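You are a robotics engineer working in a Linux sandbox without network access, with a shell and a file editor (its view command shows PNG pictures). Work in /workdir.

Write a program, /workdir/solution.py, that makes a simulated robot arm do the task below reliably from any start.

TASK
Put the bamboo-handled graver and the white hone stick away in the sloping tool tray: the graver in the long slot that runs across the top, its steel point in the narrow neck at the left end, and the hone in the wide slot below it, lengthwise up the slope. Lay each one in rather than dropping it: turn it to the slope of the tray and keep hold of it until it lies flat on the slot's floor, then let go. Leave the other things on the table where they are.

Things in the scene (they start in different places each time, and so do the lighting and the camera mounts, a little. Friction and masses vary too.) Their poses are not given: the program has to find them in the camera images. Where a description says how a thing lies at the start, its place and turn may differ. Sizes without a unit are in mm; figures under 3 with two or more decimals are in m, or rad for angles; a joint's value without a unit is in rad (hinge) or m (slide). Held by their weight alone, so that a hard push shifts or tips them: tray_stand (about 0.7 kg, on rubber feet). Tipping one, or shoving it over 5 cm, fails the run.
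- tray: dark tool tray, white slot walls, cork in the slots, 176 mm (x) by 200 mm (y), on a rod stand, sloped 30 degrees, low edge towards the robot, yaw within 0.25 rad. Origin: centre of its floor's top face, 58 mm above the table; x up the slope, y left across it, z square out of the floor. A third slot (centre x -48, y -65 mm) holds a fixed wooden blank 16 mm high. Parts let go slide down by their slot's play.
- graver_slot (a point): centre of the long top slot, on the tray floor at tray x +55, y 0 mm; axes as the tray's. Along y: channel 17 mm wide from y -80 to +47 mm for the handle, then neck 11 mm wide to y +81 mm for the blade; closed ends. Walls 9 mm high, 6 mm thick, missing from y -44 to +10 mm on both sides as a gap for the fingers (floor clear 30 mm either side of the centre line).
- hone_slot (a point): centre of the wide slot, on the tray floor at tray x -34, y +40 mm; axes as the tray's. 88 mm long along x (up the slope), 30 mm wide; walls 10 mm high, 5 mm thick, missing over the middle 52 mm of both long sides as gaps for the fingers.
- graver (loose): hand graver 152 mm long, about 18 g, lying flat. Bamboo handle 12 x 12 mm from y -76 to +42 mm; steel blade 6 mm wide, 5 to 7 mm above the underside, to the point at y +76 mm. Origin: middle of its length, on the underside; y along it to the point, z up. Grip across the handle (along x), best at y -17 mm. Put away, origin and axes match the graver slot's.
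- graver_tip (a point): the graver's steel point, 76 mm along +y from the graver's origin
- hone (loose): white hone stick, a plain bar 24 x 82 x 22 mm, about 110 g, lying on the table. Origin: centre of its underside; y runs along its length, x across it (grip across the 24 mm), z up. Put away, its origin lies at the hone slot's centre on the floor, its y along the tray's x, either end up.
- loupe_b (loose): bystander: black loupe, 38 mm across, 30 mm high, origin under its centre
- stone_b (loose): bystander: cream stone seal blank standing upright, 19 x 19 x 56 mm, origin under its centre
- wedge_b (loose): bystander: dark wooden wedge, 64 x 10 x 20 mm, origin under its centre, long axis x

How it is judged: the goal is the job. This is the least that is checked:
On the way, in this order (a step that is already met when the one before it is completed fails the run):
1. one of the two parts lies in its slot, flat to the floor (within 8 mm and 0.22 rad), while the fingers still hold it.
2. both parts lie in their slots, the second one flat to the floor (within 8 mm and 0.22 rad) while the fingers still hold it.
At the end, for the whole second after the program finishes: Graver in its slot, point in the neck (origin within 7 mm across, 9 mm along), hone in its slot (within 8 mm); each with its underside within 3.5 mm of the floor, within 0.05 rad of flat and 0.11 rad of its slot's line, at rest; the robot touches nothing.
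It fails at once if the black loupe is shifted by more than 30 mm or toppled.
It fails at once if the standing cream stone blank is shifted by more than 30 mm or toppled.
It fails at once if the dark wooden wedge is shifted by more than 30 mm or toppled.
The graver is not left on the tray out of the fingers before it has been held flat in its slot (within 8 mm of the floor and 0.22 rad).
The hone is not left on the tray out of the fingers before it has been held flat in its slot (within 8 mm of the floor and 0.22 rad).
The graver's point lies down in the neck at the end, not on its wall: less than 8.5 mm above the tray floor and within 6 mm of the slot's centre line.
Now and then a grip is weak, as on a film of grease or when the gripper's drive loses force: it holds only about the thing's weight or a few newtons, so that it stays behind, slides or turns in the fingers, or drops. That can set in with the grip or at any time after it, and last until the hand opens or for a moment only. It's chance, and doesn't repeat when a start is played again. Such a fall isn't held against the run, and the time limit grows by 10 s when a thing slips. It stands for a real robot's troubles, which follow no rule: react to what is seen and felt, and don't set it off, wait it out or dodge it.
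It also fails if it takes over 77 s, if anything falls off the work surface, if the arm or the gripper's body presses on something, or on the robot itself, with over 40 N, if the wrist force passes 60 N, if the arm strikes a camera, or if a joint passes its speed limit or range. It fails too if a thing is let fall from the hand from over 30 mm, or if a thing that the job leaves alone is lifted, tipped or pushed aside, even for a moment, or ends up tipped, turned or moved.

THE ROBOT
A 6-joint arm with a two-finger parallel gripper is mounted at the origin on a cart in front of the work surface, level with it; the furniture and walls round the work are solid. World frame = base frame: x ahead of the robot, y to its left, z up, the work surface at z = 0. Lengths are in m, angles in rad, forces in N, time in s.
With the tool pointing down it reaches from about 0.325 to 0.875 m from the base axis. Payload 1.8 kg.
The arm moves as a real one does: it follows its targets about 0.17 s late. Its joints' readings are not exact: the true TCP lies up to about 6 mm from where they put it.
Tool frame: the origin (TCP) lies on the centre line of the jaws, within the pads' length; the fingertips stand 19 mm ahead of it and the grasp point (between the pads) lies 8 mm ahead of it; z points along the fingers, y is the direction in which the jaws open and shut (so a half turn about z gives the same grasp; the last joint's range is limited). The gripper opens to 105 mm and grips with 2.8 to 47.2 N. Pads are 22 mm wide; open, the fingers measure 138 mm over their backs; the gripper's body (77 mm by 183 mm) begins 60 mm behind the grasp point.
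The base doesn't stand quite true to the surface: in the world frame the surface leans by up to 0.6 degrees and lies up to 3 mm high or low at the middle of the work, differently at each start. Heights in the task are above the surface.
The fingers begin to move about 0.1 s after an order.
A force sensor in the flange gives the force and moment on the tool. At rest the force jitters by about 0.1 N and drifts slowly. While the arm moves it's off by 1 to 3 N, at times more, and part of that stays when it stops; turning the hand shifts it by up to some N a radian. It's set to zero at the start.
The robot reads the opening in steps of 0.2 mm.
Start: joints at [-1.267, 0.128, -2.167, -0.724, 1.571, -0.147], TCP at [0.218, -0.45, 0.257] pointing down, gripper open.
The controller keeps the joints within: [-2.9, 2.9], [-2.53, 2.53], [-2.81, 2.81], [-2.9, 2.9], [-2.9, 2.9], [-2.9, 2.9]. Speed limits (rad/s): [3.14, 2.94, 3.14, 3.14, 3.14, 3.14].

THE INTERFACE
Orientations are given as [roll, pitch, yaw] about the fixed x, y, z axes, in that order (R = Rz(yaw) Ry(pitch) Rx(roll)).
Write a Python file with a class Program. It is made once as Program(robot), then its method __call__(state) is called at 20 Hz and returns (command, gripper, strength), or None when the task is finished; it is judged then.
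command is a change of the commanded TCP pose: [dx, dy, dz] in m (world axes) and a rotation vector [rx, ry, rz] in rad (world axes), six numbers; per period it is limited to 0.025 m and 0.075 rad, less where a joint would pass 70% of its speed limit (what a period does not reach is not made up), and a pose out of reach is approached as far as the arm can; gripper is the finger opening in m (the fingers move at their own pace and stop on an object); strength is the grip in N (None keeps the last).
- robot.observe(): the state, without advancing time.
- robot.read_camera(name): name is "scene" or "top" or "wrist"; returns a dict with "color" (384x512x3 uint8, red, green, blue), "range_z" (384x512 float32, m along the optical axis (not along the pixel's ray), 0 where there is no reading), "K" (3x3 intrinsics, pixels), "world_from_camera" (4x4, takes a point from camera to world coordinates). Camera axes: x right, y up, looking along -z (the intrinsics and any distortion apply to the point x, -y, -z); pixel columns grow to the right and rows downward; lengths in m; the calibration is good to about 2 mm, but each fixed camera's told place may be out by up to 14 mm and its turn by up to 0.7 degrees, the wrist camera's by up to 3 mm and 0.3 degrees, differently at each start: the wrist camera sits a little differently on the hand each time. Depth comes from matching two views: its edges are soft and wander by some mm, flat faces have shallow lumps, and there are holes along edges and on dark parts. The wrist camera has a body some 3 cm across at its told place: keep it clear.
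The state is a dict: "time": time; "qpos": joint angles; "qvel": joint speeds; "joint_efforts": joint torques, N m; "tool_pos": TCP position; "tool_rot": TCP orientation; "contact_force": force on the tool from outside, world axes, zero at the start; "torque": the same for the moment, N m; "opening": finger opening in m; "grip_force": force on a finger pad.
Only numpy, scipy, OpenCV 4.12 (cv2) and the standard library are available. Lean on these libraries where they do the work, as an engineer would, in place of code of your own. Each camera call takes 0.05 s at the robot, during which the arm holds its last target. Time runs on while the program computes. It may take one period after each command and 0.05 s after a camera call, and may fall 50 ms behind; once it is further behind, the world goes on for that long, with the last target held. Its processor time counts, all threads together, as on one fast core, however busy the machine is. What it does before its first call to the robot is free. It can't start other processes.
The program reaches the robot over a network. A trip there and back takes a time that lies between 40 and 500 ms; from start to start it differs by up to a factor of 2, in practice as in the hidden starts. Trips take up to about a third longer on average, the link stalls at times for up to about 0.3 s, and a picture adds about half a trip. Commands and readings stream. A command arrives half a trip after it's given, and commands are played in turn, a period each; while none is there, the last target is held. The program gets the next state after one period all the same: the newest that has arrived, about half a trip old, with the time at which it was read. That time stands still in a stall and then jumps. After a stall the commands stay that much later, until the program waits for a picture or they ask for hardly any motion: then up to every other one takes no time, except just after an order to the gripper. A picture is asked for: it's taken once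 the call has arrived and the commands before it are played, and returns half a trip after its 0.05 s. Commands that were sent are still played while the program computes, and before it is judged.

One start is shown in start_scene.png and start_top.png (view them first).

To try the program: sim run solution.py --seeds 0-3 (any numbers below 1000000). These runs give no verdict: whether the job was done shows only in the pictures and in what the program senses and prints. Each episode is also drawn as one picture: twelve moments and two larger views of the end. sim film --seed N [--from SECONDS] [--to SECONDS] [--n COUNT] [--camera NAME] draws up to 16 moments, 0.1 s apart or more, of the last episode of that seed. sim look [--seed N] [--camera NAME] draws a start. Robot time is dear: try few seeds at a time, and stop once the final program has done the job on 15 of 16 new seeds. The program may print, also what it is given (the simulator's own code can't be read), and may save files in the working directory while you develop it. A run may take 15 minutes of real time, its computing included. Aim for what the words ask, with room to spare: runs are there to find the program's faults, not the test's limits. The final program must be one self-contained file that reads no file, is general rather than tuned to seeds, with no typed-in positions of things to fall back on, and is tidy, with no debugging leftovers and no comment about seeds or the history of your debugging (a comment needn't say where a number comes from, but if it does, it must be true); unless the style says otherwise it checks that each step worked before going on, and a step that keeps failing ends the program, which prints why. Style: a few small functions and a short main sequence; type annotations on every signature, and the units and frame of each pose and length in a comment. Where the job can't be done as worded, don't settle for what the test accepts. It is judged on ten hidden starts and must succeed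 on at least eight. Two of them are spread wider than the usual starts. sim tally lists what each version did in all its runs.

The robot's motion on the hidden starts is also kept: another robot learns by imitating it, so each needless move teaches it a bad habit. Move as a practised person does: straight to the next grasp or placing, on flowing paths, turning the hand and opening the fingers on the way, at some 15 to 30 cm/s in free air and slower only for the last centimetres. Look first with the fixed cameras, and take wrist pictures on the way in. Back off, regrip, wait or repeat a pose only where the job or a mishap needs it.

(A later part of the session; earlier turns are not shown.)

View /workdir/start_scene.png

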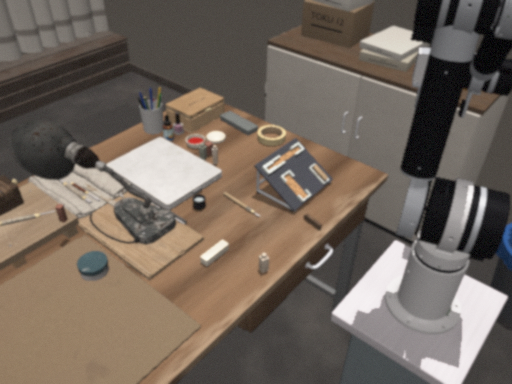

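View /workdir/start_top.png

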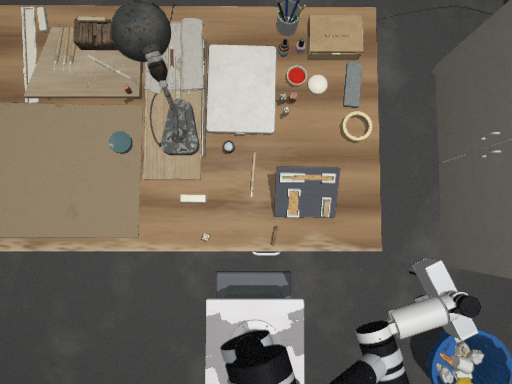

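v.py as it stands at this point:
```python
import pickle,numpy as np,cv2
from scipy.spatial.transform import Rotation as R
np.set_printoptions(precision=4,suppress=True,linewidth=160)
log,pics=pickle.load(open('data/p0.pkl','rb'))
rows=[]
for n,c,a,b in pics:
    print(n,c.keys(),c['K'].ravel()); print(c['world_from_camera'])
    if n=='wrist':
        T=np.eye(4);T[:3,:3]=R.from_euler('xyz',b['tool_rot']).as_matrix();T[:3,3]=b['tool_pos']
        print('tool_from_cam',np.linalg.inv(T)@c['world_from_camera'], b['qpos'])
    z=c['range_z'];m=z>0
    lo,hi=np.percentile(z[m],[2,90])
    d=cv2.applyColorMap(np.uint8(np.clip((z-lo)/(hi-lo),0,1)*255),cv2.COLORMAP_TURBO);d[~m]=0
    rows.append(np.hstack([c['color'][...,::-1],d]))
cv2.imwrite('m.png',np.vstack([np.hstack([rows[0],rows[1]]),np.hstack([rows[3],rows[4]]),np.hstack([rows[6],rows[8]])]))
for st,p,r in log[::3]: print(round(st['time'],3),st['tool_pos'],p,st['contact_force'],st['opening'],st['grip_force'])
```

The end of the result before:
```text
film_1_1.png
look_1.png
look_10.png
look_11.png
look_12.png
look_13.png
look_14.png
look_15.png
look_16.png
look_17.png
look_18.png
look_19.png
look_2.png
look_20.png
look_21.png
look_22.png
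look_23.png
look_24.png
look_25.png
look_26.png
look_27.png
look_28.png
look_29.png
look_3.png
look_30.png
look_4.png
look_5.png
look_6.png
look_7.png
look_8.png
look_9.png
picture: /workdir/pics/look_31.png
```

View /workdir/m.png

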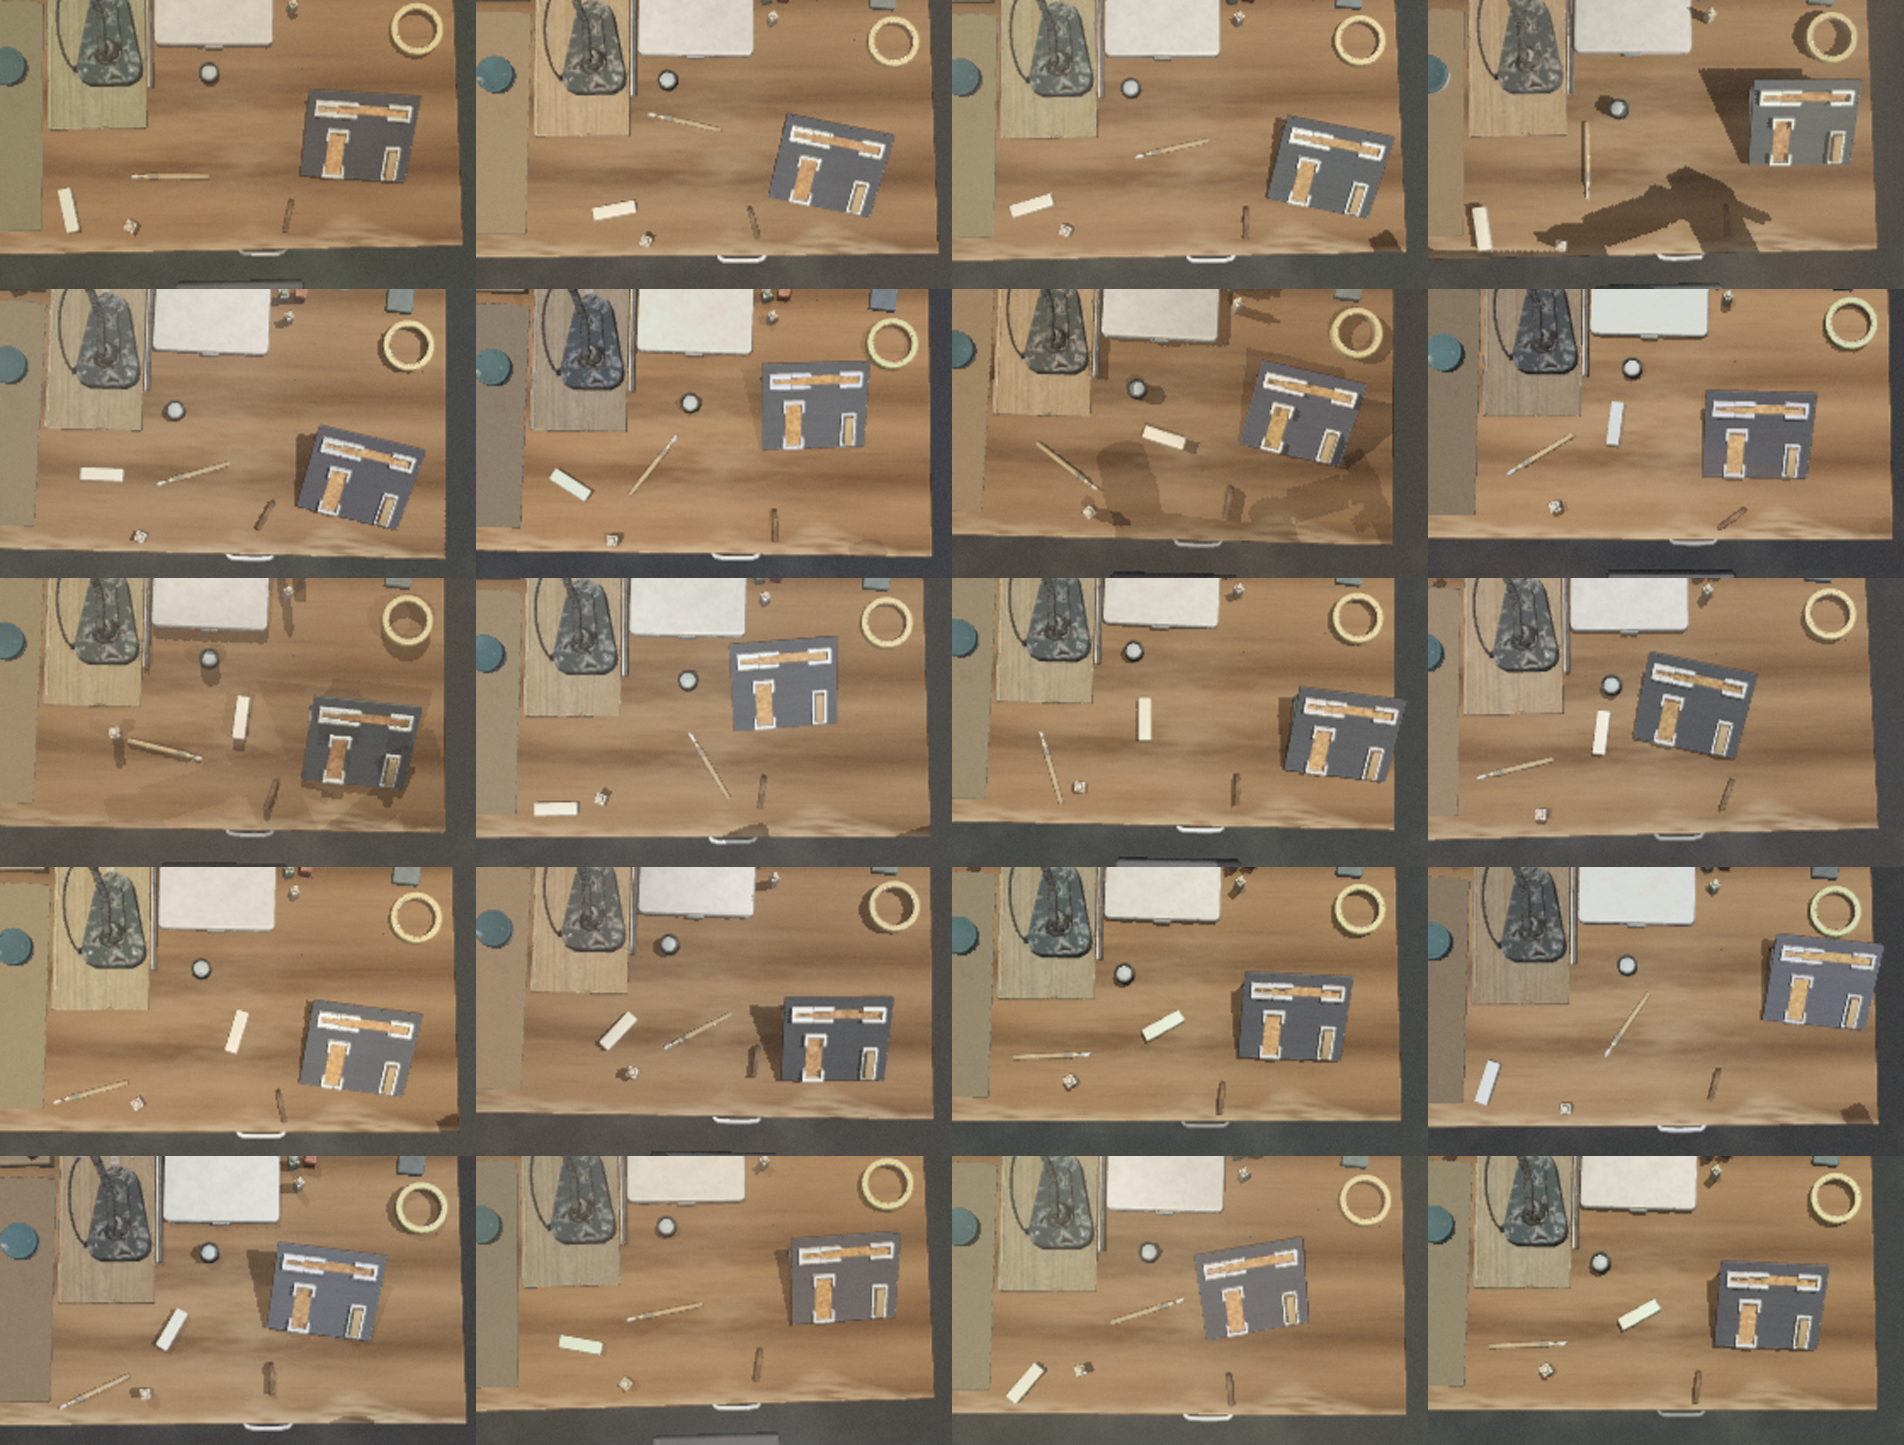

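```bash
cd /workdir; cat > u.py <<'E'
import pickle,numpy as np,cv2
from scipy.spatial.transform import Rotation as R
np.set_printoptions(precision=4,suppress=True,linewidth=170)
def cloud(c,T=None):
    z=c['range_z'];K=c['K'];v,u=np.indices(z.shape)
    p=np.stack([(u-K[0,2])/K[0,0]*z,-(v-K[1,2])/K[1,1]*z,-z],-1)
    T=c['world_from_camera'] if T is None else T
    p=p@T[:3,:3].T+T[:3,3]; p[z==0]=np.nan; return p
def TT(st):
    T=np.eye(4);T[:3,:3]=R.from_euler('xyz',st['tool_rot']).as_matrix();T[:3,3]=st['tool_pos'];return T
def cm(h,lo,hi):
    d=cv2.applyColorMap(np.uint8(np.clip(np.nan_to_num((h-lo)/(hi-lo)),0,1)*255),cv2.COLORMAP_TURBO);d[np.isnan(h)]=0;return d
E
cat > v.py <<'E'
from u import *
rows=[]
for i in range(0,4):
    st,p=pickle.load(open(f'data/a{i}.pkl','rb'));c=p['top'];P=cloud(c);c2=p['scene'];P2=cloud(c2)
    f=lambda a:cv2.resize(a[110:260,130:400],None,fx=2.4,fy=2.4,interpolation=0)
    rows.append(np.hstack([f(c['color'][...,::-1]),f(cm(P[...,2],-.02,.04)),f(cm(P2[...,2],-.02,.04)[30:])]))
cv2.imwrite('m.png',np.vstack(rows))
rows=[]
for i in range(12):
    st,p=pickle.load(open(f'data/a{i}.pkl','rb'));c=p['wrist'];T=np.linalg.inv(TT(st))@c['world_from_camera'];P=cloud(c,T)
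    print(i,c['K'][0,0],c['K'][:2,2],T[:3,3],R.from_matrix(T[:3,:3]).as_euler('xyz'),st['opening'])
    if i<4: rows.append(np.hstack([cv2.resize(a[200:],None,fx=1.3,fy=1.3) for a in [c['color'][...,::-1],cm(P[...,0],-.02,.04),cm(P[...,2],-.06,.03)]]))
cv2.imwrite('m2.png',np.vstack(rows))
E
python3 v.py
```

View /workdir/m.png

View /workdir/m2.png

```text
0 365.17135464341163 [255.5846 187.1703] [ 0.0691 -0.0237 -0.1363] [2.8807 0.0008 1.5717] 0.105324
1 365.17135464341163 [255.5846 187.1703] [ 0.0691 -0.0236 -0.1363] [2.8807 0.0008 1.5716] 0.105324
2 365.17135464341163 [255.5846 187.1703] [ 0.0692 -0.0236 -0.1363] [2.8808 0.0008 1.5716] 0.105324
3 365.17135464341163 [255.5846 187.1703] [ 0.0692 -0.0236 -0.1363] [2.8808 0.0008 1.5717] 0.105324
4 365.17135464341163 [255.5846 187.1703] [ 0.0691 -0.0236 -0.1363] [2.8808 0.0008 1.5717] 0.105324
5 365.17135464341163 [255.5846 187.1703] [ 0.0692 -0.0236 -0.1363] [2.8807 0.0008 1.5717] 0.105324
6 365.17135464341163 [255.5846 187.1703] [ 0.0691 -0.0237 -0.1363] [2.8807 0.0008 1.5716] 0.105324
7 365.17135464341163 [255.5846 187.1703] [ 0.0691 -0.0236 -0.1363] [2.8807 0.0008 1.5717] 0.105324
8 365.17135464341163 [255.5846 187.1703] [ 0.0692 -0.0236 -0.1363] [2.8808 0.0008 1.5716] 0.105324
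9 365.17135464341163 [255.5846 187.1703] [ 0.0692 -0.0236 -0.1363] [2.8807 0.0008 1.5717] 0.105324
10 365.17135464341163 [255.5846 187.1703] [ 0.0691 -0.0236 -0.1363] [2.8808 0.0008 1.5717] 0.105324
11 365.17135464341163 [255.5846 187.1703] [ 0.0692 -0.0236 -0.1363] [2.8807 0.0008 1.5716] 0.105324
```

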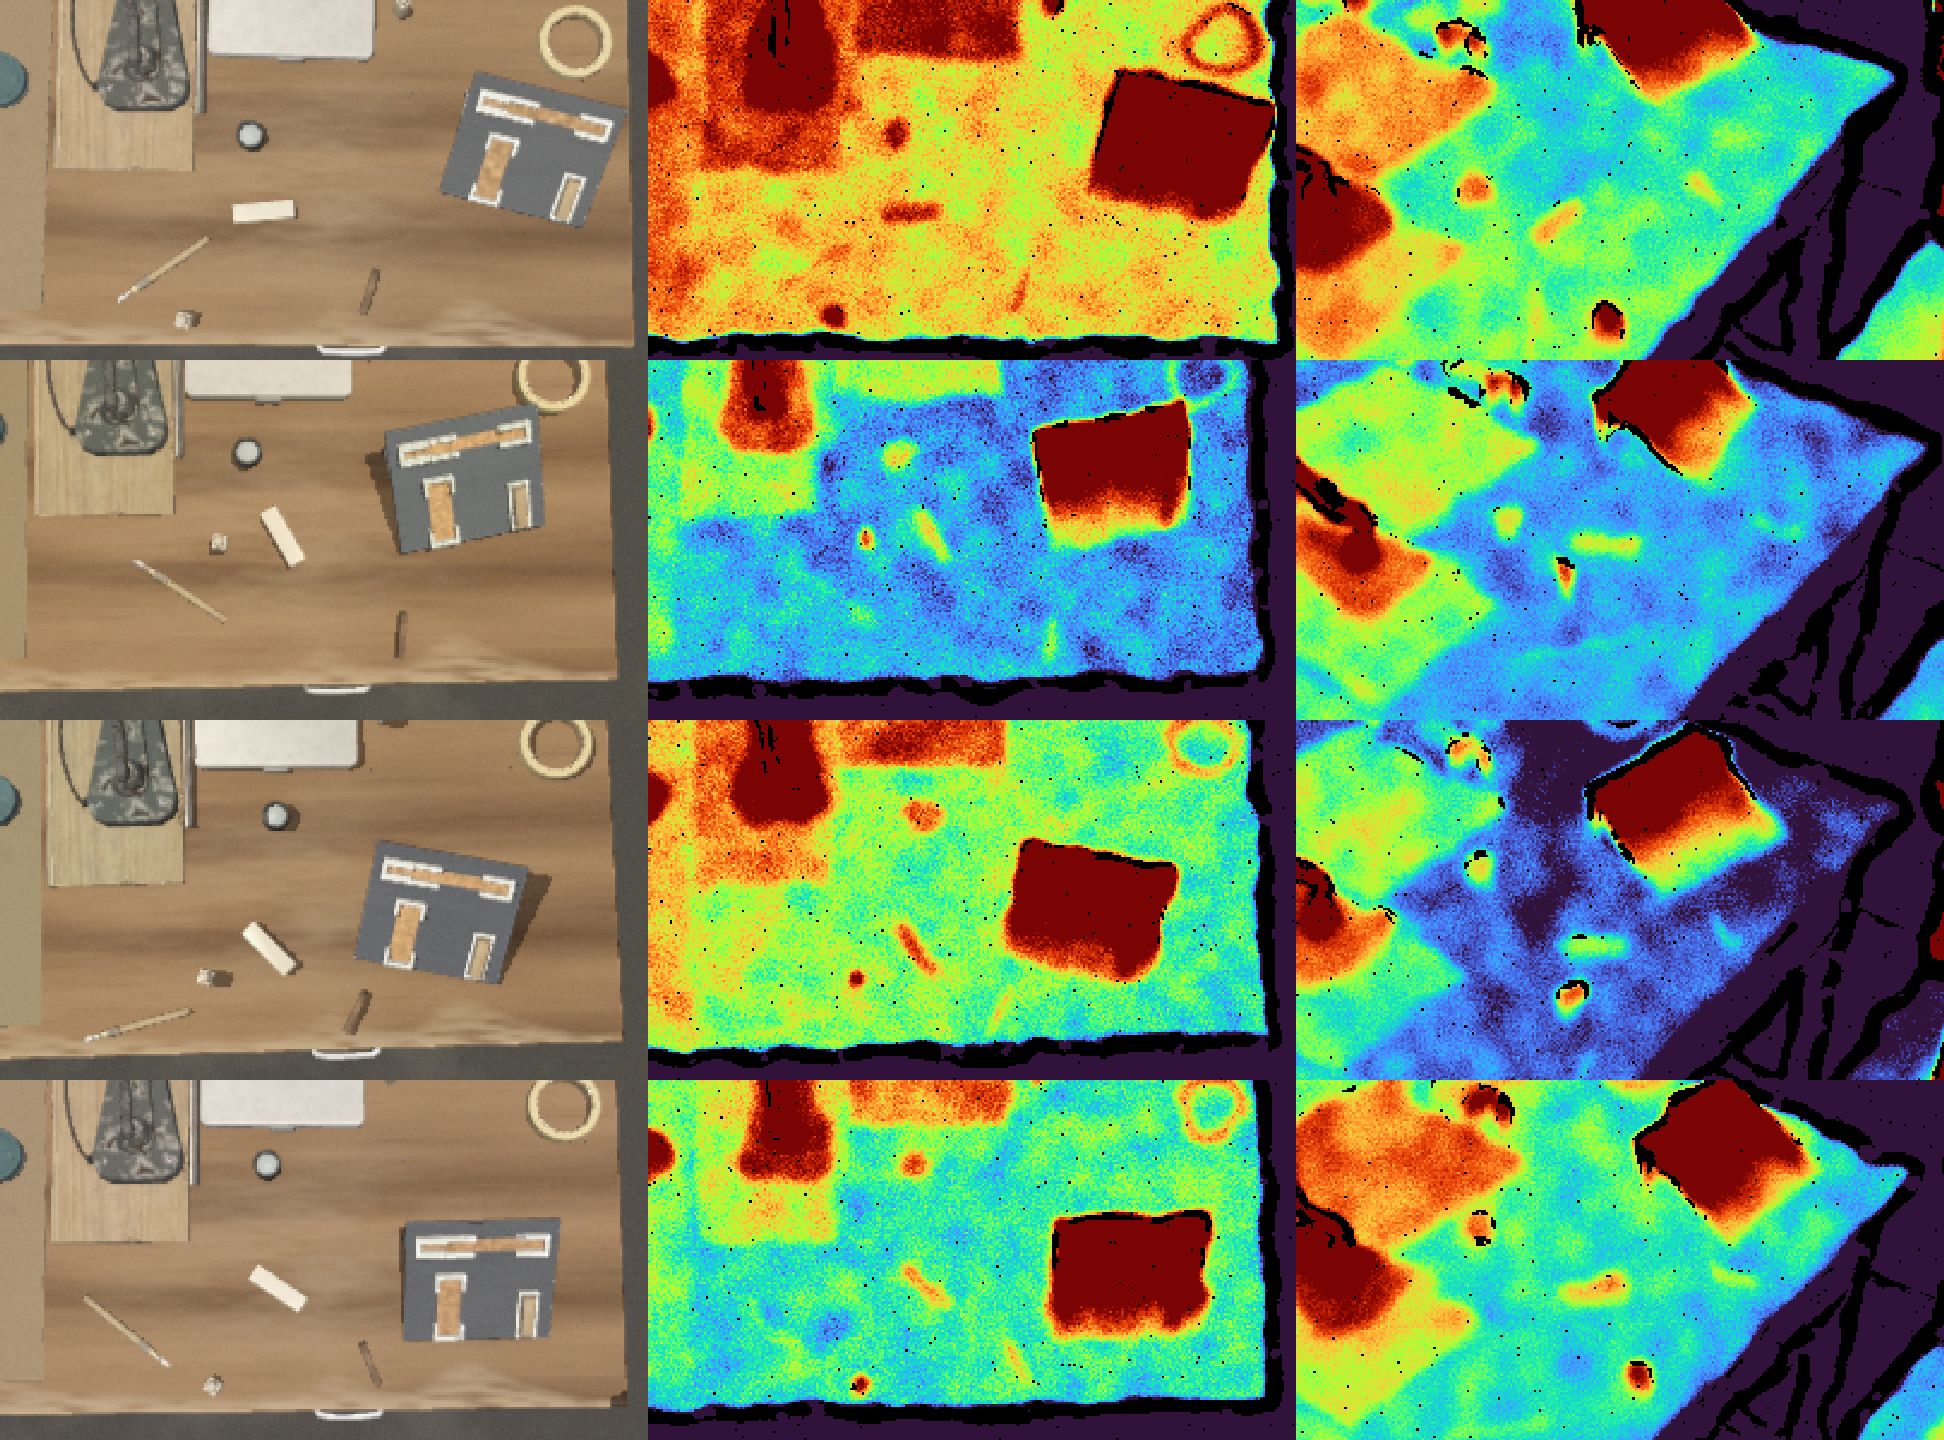

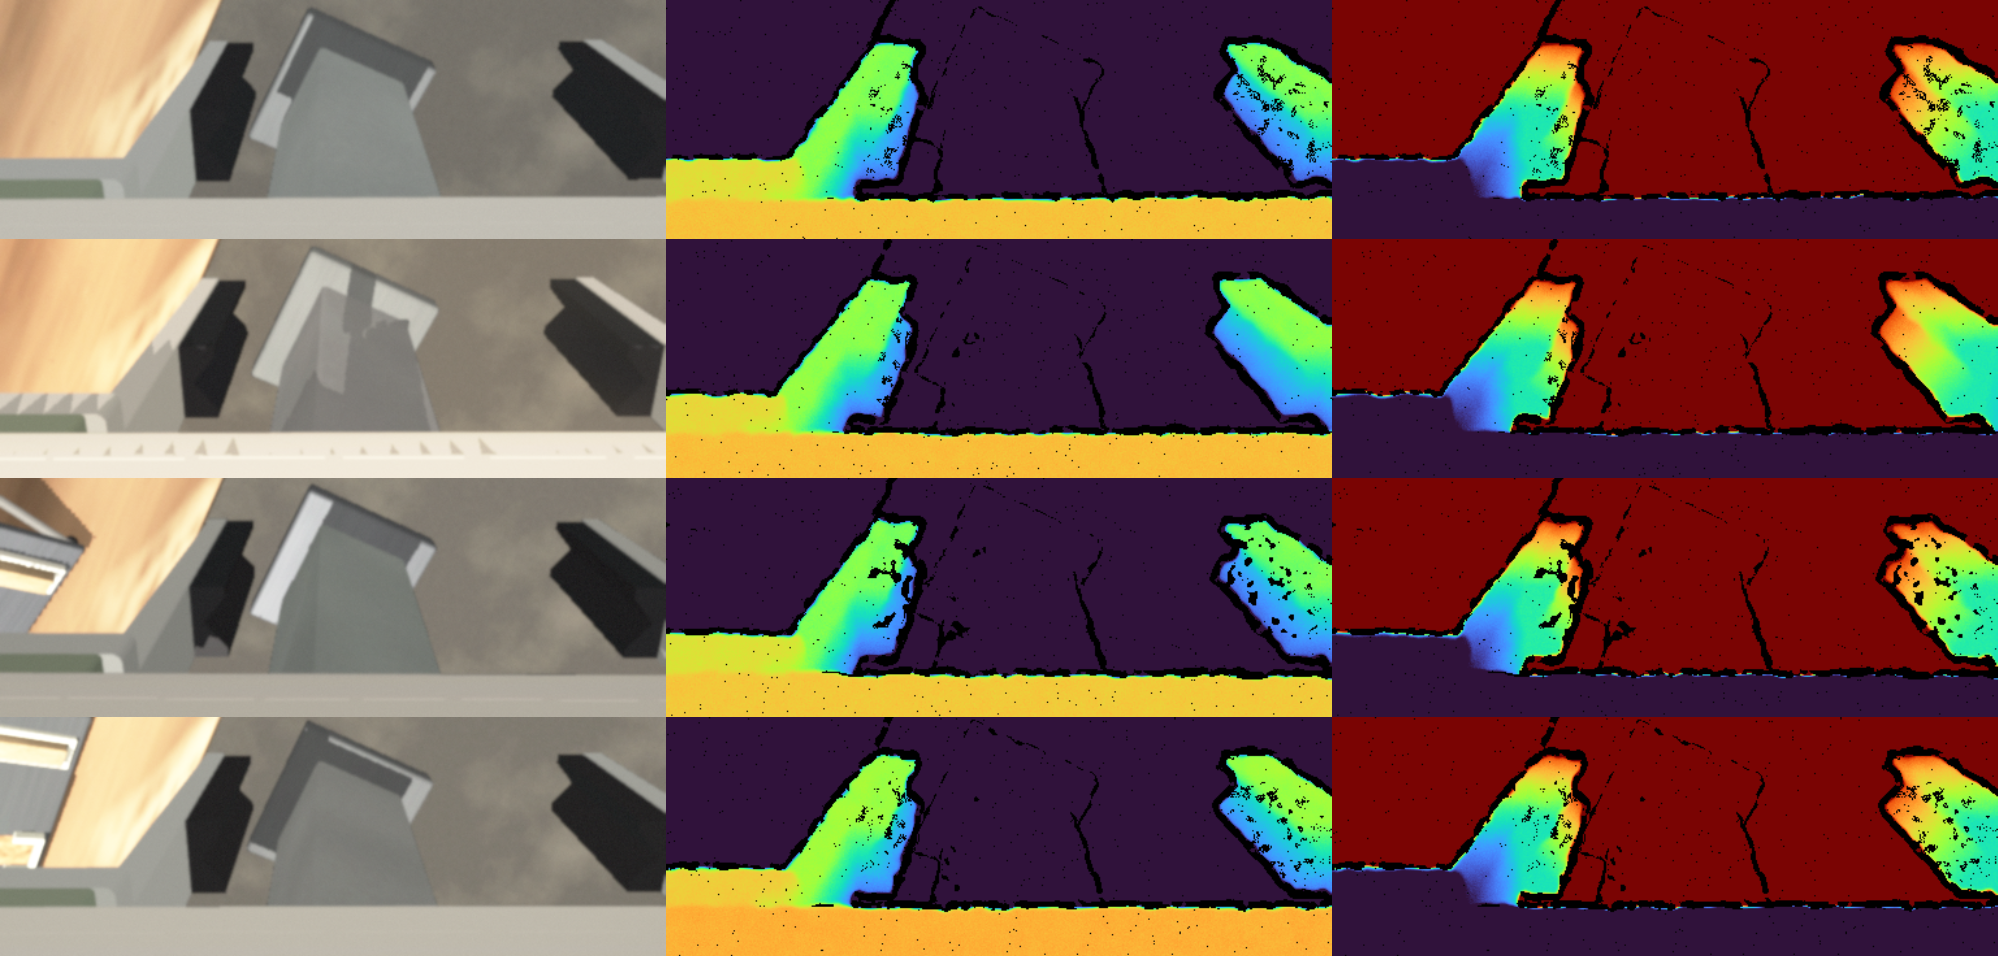

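```bash
cd /workdir; cat > v.py <<'E'
from u import *
rows=[];ims=[]
for i in range(12):
    st,p=pickle.load(open(f'data/a{i}.pkl','rb'));c=p['wrist'];T=np.linalg.inv(TT(st))@c['world_from_camera'];P=cloud(c,T)*1000
    Q=P[P[...,2]<30]
    x,y,z=Q.T
    L=(y<-30)&(abs(x)<5)&(z>-20)&(z<8);Rr=(y>30)&(abs(x)<5)&(z>-20)&(z<8)
    f=lambda m,k:np.median(Q[m,k])
    fl=(y<-55)&(y>-64)&(x>4)&(z>-25)&(z<-5)
    body=(z<-70)&(x>25)
    car=(z<-55)&(z>-64)&(y<-75)&(x>12)
    print(i,'padL %.2f padR %.2f mid %.2f gap %.2f front %.2f body x %.2f car %.2f tipz %.1f'%(f(L,1),f(Rr,1),(f(L,1)+f(Rr,1))/2,f(Rr,1)-f(L,1),f(fl,0),f(body,0),f(car,0),np.percentile(z[(y<-40)&(z>0)],95)))
    if i in(1,3):
        im=np.full((700,1900,3),255,np.uint8)
        for a,b,ox in((y,z,600),(x[y<-30],z[y<-30],1400)):
            u=(a*5+ox).astype(int).clip(0,1899);v=(b*5+500).astype(int).clip(0,699);im[v,u]=0
        for k in range(-100,40,10): cv2.line(im,(0,500+k*5),(1900,500+k*5),(255,200,200));cv2.putText(im,str(k),(0,500+k*5),0,.5,(0,0,255))
        for k in list(range(-110,110,10))+list(range(140,210,10)): cv2.line(im,(600+k*5,0),(600+k*5,700),(255,200,200));cv2.putText(im,str(k if k<120 else k-160),(600+k*5,690),0,.45,(0,0,255))
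        ims.append(im)
cv2.imwrite('m.png',np.vstack(ims))
log,pics=pickle.load(open('data/p0.pkl','rb'))
for n,c,a,b in pics:
    if n!='wrist':continue
    P=cloud(c)*1000;Q=P[(abs(P[...,2])<15)]
    if len(Q)<100: continue
    for it in range(5):
        A=np.c_[Q[:,:2]-[450,0],np.ones(len(Q))];w=np.linalg.lstsq(A,Q[:,2],rcond=None)[0];r=Q[:,2]-A@w;Q=Q[abs(r)<2.5*r.std()]
    print(w,r.std())
    h=P[...,2]-(P[...,0]-450)*w[0]-P[...,1]*w[1]-w[2]
    rows.append(np.vstack([c['color'][...,::-1],cm(h,-4,14)]))
cv2.imwrite('m2.png',np.hstack(rows[1:]))
E
python3 v.py
```

View /workdir/m.png

View /workdir/m2.png

```text
0 padL -53.07 padR 58.99 mid 2.96 gap 112.05 front 7.75 body x nan car 16.01 tipz 22.3
1 padL -56.71 padR 55.48 mid -0.62 gap 112.19 front 8.33 body x nan car 16.37 tipz 21.6
2 padL -54.59 padR 57.39 mid 1.40 gap 111.99 front 7.48 body x nan car 15.43 tipz 21.1
3 padL -54.57 padR 57.01 mid 1.22 gap 111.58 front 9.77 body x nan car 17.38 tipz 21.9
4 padL -54.75 padR 57.00 mid 1.13 gap 111.75 front 10.49 body x nan car 18.23 tipz 22.4
5 padL -53.73 padR 57.64 mid 1.95 gap 111.36 front 12.00 body x nan car 19.85 tipz 22.6
6 padL -53.57 padR 57.82 mid 2.13 gap 111.38 front 10.09 body x nan car 16.79 tipz 22.6
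7 padL -56.03 padR 56.53 mid 0.25 gap 112.57 front 9.11 body x nan car 17.33 tipz 23.3
8 padL -56.19 padR 56.98 mid 0.39 gap 113.17 front 8.48 body x nan car 16.82 tipz 20.0
9 padL -53.34 padR 58.41 mid 2.53 gap 111.76 front 9.63 body x nan car 17.49 tipz 21.4
10 padL -56.67 padR 56.07 mid -0.30 gap 112.74 front 7.79 body x nan car 15.57 tipz 21.8
11 padL -53.48 padR 58.14 mid 2.33 gap 111.62 front 7.56 body x nan car 15.67 tipz 20.9
[-0.0093  0.0063  2.3212] 0.802348350591233
[-0.0132  0.0042  0.1968] 0.8329180578892212
[-0.0148  0.0013 -0.6568] 0.7483388344418308
[-0.0149  0.0012 -0.6596] 0.7475279132973214
[-0.0149  0.0012 -0.6734] 0.7480219101064112
numpy/_core/fromnumeric.py:3860: RuntimeWarning: Mean of empty slice.
  return _methods._mean(a, axis=axis, dtype=dtype,
numpy/_core/_methods.py:144: RuntimeWarning: invalid value encountered in scalar divide
  ret = ret.dtype.type(ret / rcount)
```

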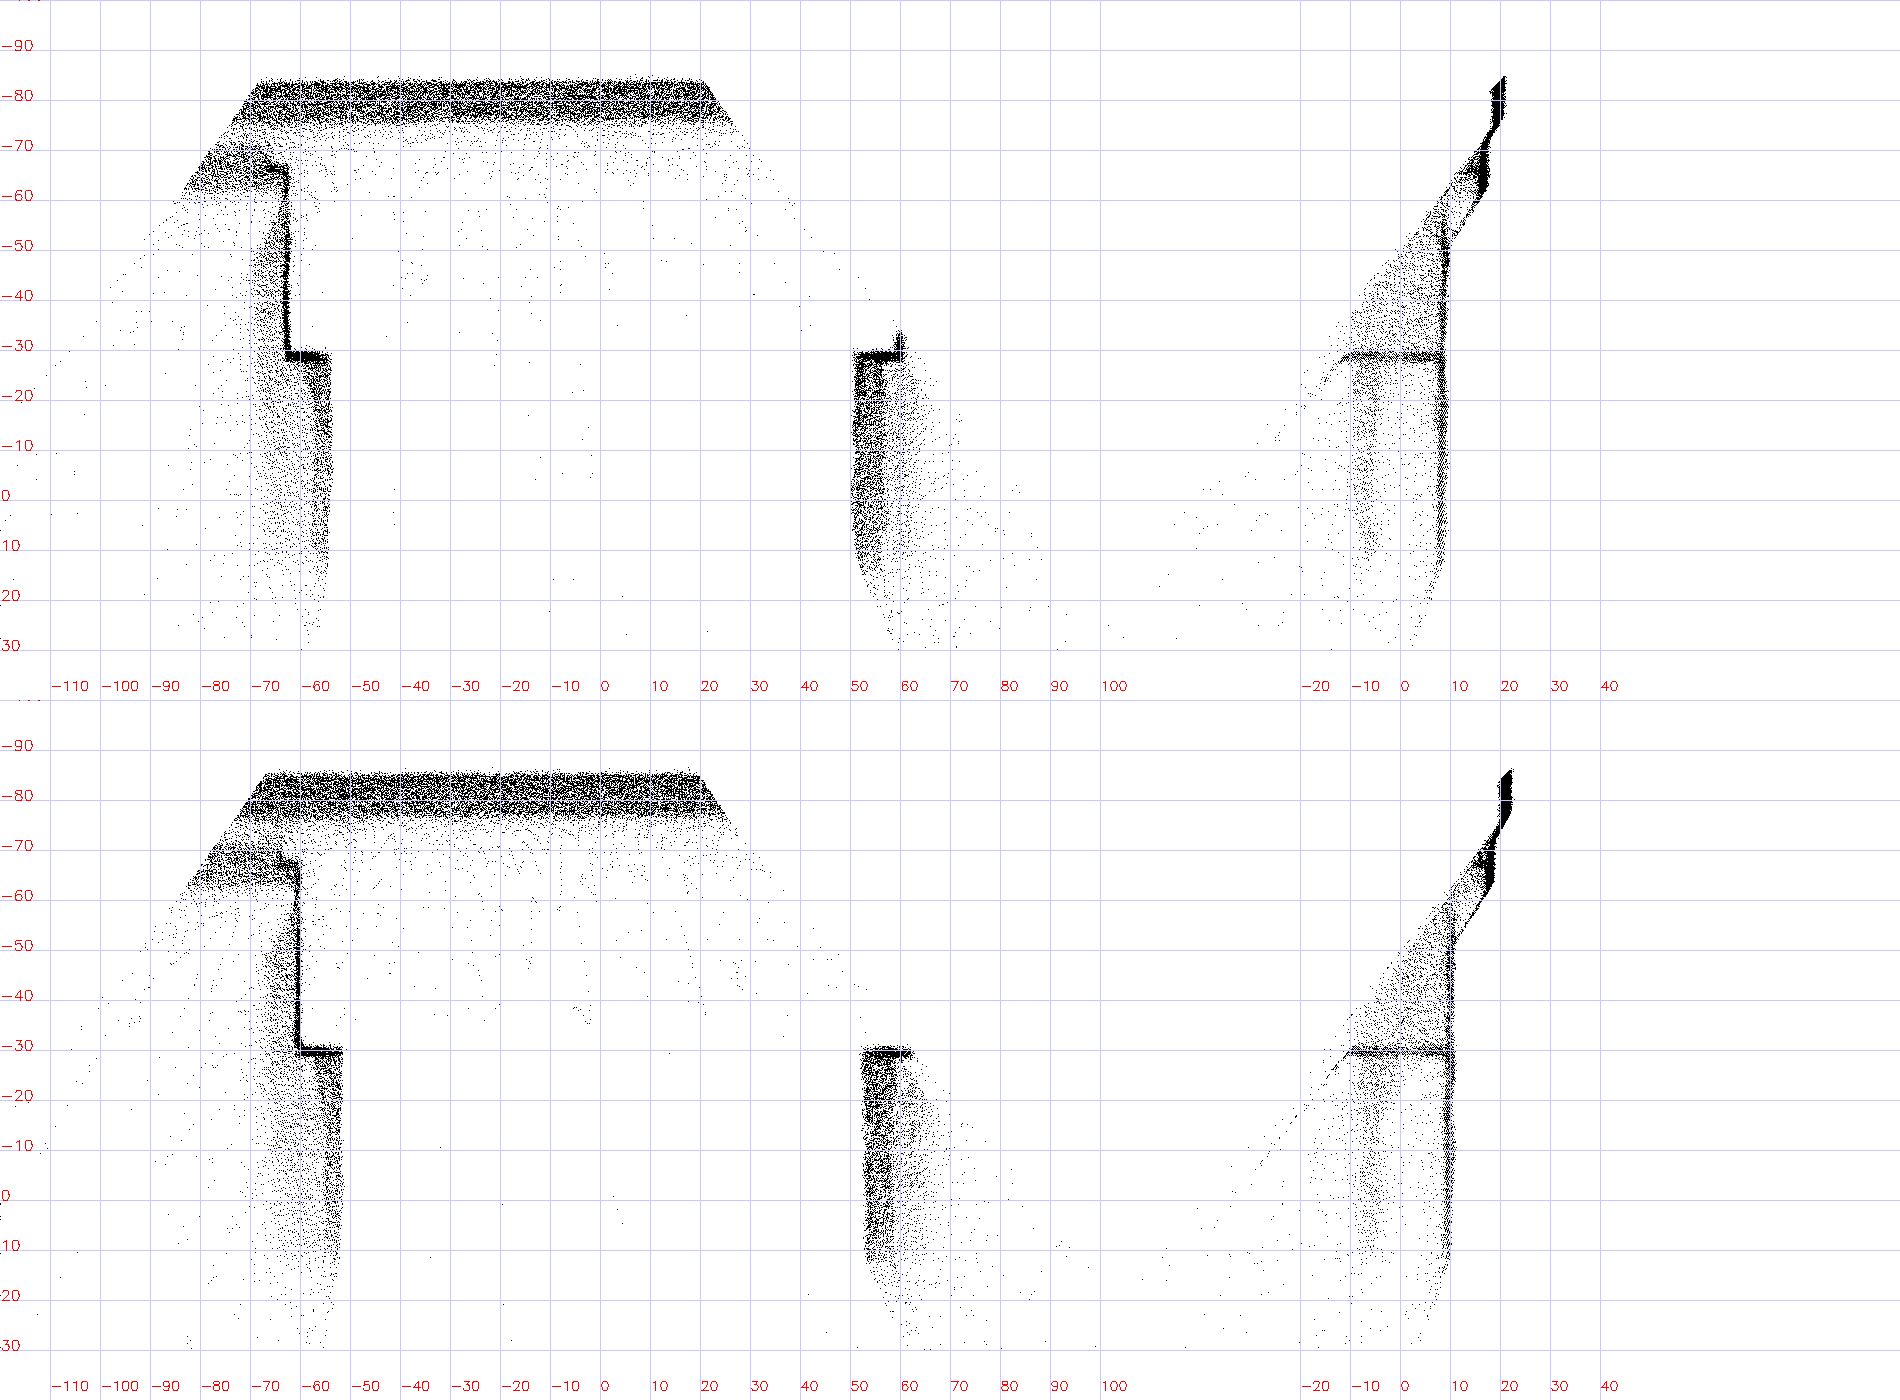

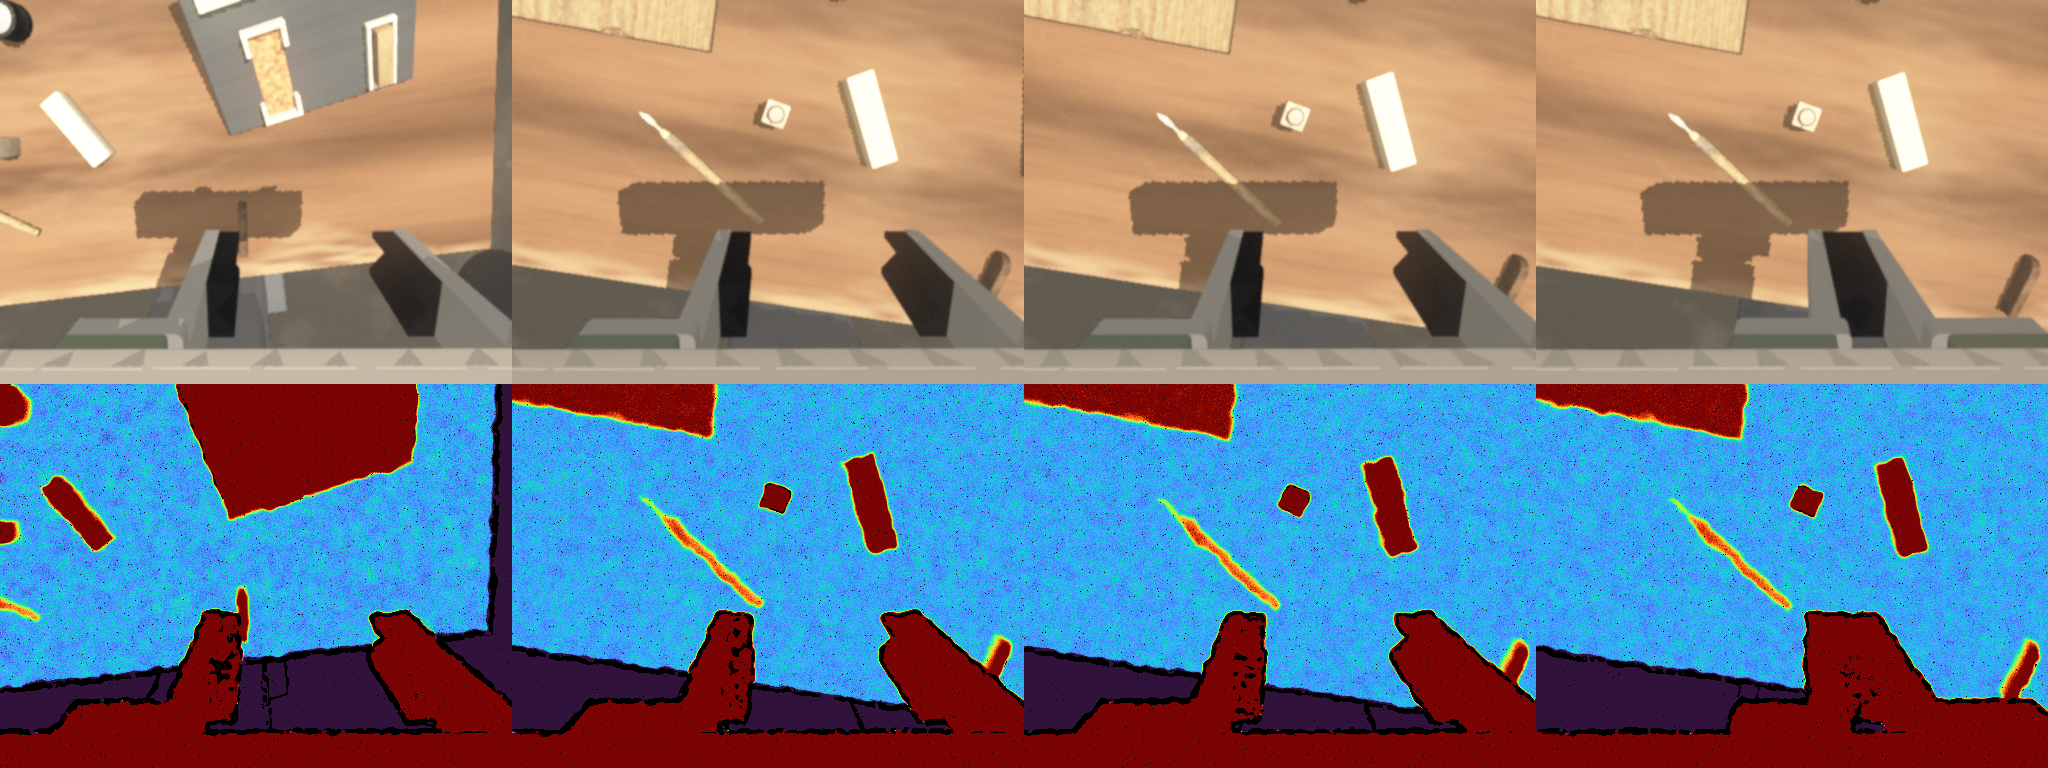

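```bash
cd /workdir; cat > v.py <<'E'
from u import *
log,pics=pickle.load(open('data/p0.pkl','rb'))
def rect(c,img,F,hx,hy,res):
    C=np.diag([1,-1,-1,1])@np.linalg.inv(c['world_from_camera'])@F
    H=c['K']@C[:3][:,[0,1,3]]@np.array([[res,0,-hx],[0,-res,hy],[0,0,1]])
    return cv2.warpPerspective(img,H,(int(2*hx/res),int(2*hy/res)),flags=cv2.INTER_LINEAR|cv2.WARP_INVERSE_MAP)
for k in (5,6,8):
    c=pics[k][1];P=cloud(c);m=(c['color'][...,2]>225)&(P[...,2]>.015);m[:,:320]=0;m[200:]=0;m[:50]=0
    print(np.nanmean(P[m],0)*1000)
c=pics[6][1];P=cloud(c);h=P[...,2]*1000+0.0149*(P[...,0]*1000-450)+.66-.0012*P[...,1]*1000
m=(h>4)&(h<16);m[:100]=0;m[230:]=0;m[:,260:]=0;m[:,:120]=0
q=P[m];mu=q.mean(0);a=np.linalg.svd(q-mu,full_matrices=False)[2][0];a*=np.sign(a[1])
F=np.eye(4);F[:3,:3]=R.from_euler('z',np.arctan2(a[1],a[0])).as_matrix();F[:3,3]=[mu[0],mu[1],.006]
A=rect(c,c['color'][...,::-1].copy(),F,.1,.02,.000125);Hh=rect(c,h.astype('f4'),F,.1,.02,.000125)
for x in range(-80,100,5): 
    col=Hh[:,int((x+100)*8)]; print(x,round(np.nanmax(col),1),round((col>np.nanmax(col)/2).sum()/8,1),end=' | ')
cv2.imwrite('m.png',np.vstack([A,cm(Hh,-2,14)]))
# pad geometry
for i in range(12):
    st,p=pickle.load(open(f'data/a{i}.pkl','rb'));c=p['wrist'];T=np.linalg.inv(TT(st))@c['world_from_camera'];P=cloud(c,T)*1000
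    x,y,z=P[P[...,2]<30].T
    m=(y>45)&(y<62)&(z>-24)&(z<5)&(abs(x)<13)
    if i<2: print([(k,round(float(np.median(y[m&(abs(x-k)<.5)])),1)) for k in range(-10,9) if (m&(abs(x-k)<.5)).any()])
    m=(y<-52)&(y>-68)&(x>5)&(z>-24)&(z<5); x0=np.median(x[m]); m&=abs(x-x0)<1.2
    w=np.polyfit(z[m],x[m],1)
    b=(z<-77)&(x>15)&(x<26);wb=np.polyfit(y[b],x[b],1)
    t=(abs(y)>53)&(abs(y)<60)&(abs(z+29)<4)&(abs(x-x0+9)<5)
    print(i,'front slope %.4f body yaw %.4f padtop L %.2f R %.2f'%(w[0],wb[0],np.median(z[t&(y<0)]),np.median(z[t&(y>0)])))
E
python3 v.py
```

View /workdir/m.png

```text
[504.7615  36.6455  20.3704]
[504.6366  36.624   20.1496]
[504.432   36.585   20.2766]
-80 1.3 2.9 | -75 1.0 1.2 | -70 23.6 1.1 | -65 21.6 0.9 | -60 9.9 8.6 | -55 9.6 10.9 | -50 11.0 9.4 | -45 10.7 9.2 | -40 11.3 9.9 | -35 11.1 11.1 | -30 11.1 10.1 | -25 11.1 10.5 | -20 11.2 10.4 | -15 11.4 10.4 | -10 10.7 11.0 | -5 11.8 9.4 | 0 11.0 10.1 | 5 10.5 9.1 | 10 11.1 8.2 | 15 11.6 8.5 | 20 10.5 10.8 | 25 12.0 11.9 | 30 12.6 12.8 | 35 12.6 10.9 | 40 12.4 10.9 | 45 11.8 11.9 | 50 9.1 6.4 | 55 7.4 5.9 | 60 4.9 3.9 | 65 6.4 4.4 | 70 5.0 3.9 | 75 5.4 4.6 | 80 2.5 3.9 | 85 1.0 4.1 | 90 1.4 0.6 | 95 1.6 0.9 | [(-10, 55.2), (-9, 55.9), (-8, 56.4), (-7, 57.2), (-6, 58.1), (-5, 59.2), (-4, 59.8), (-3, 59.9), (-2, 59.4), (-1, 58.8), (0, 58.1), (1, 57.1), (2, 56.2), (3, 55.7), (4, 55.0), (5, 54.4), (6, 54.2), (7, 56.6), (8, 58.8)]
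0 front slope -0.0022 body yaw -0.0003 padtop L -28.89 R -28.28
[(-10, 51.6), (-9, 51.7), (-8, 52.3), (-7, 53.0), (-6, 53.8), (-5, 54.8), (-4, 55.7), (-3, 56.3), (-2, 56.5), (-1, 56.2), (0, 55.2), (1, 54.7), (2, 53.9), (3, 53.0), (4, 52.4), (5, 51.6), (6, 51.3), (7, 51.4), (8, 55.8)]
1 front slope -0.0108 body yaw 0.0003 padtop L -28.17 R -28.66
2 front slope -0.0100 body yaw -0.0032 padtop L -27.41 R -27.48
3 front slope -0.0028 body yaw -0.0005 padtop L -29.52 R -29.01
4 front slope -0.0029 body yaw 0.0021 padtop L -26.30 R -26.21
5 front slope -0.0048 body yaw -0.0036 padtop L -27.41 R -27.20
6 front slope 0.0152 body yaw 0.0011 padtop L -31.01 R -30.45
7 front slope -0.0096 body yaw 0.0020 padtop L -28.42 R -28.24
8 front slope 0.0033 body yaw -0.0031 padtop L -27.78 R -28.20
9 front slope -0.0017 body yaw -0.0008 padtop L -29.17 R -28.54
10 front slope -0.0028 body yaw 0.0012 padtop L -26.20 R -26.21
11 front slope -0.0058 body yaw -0.0019 padtop L -27.73 R -27.80
```

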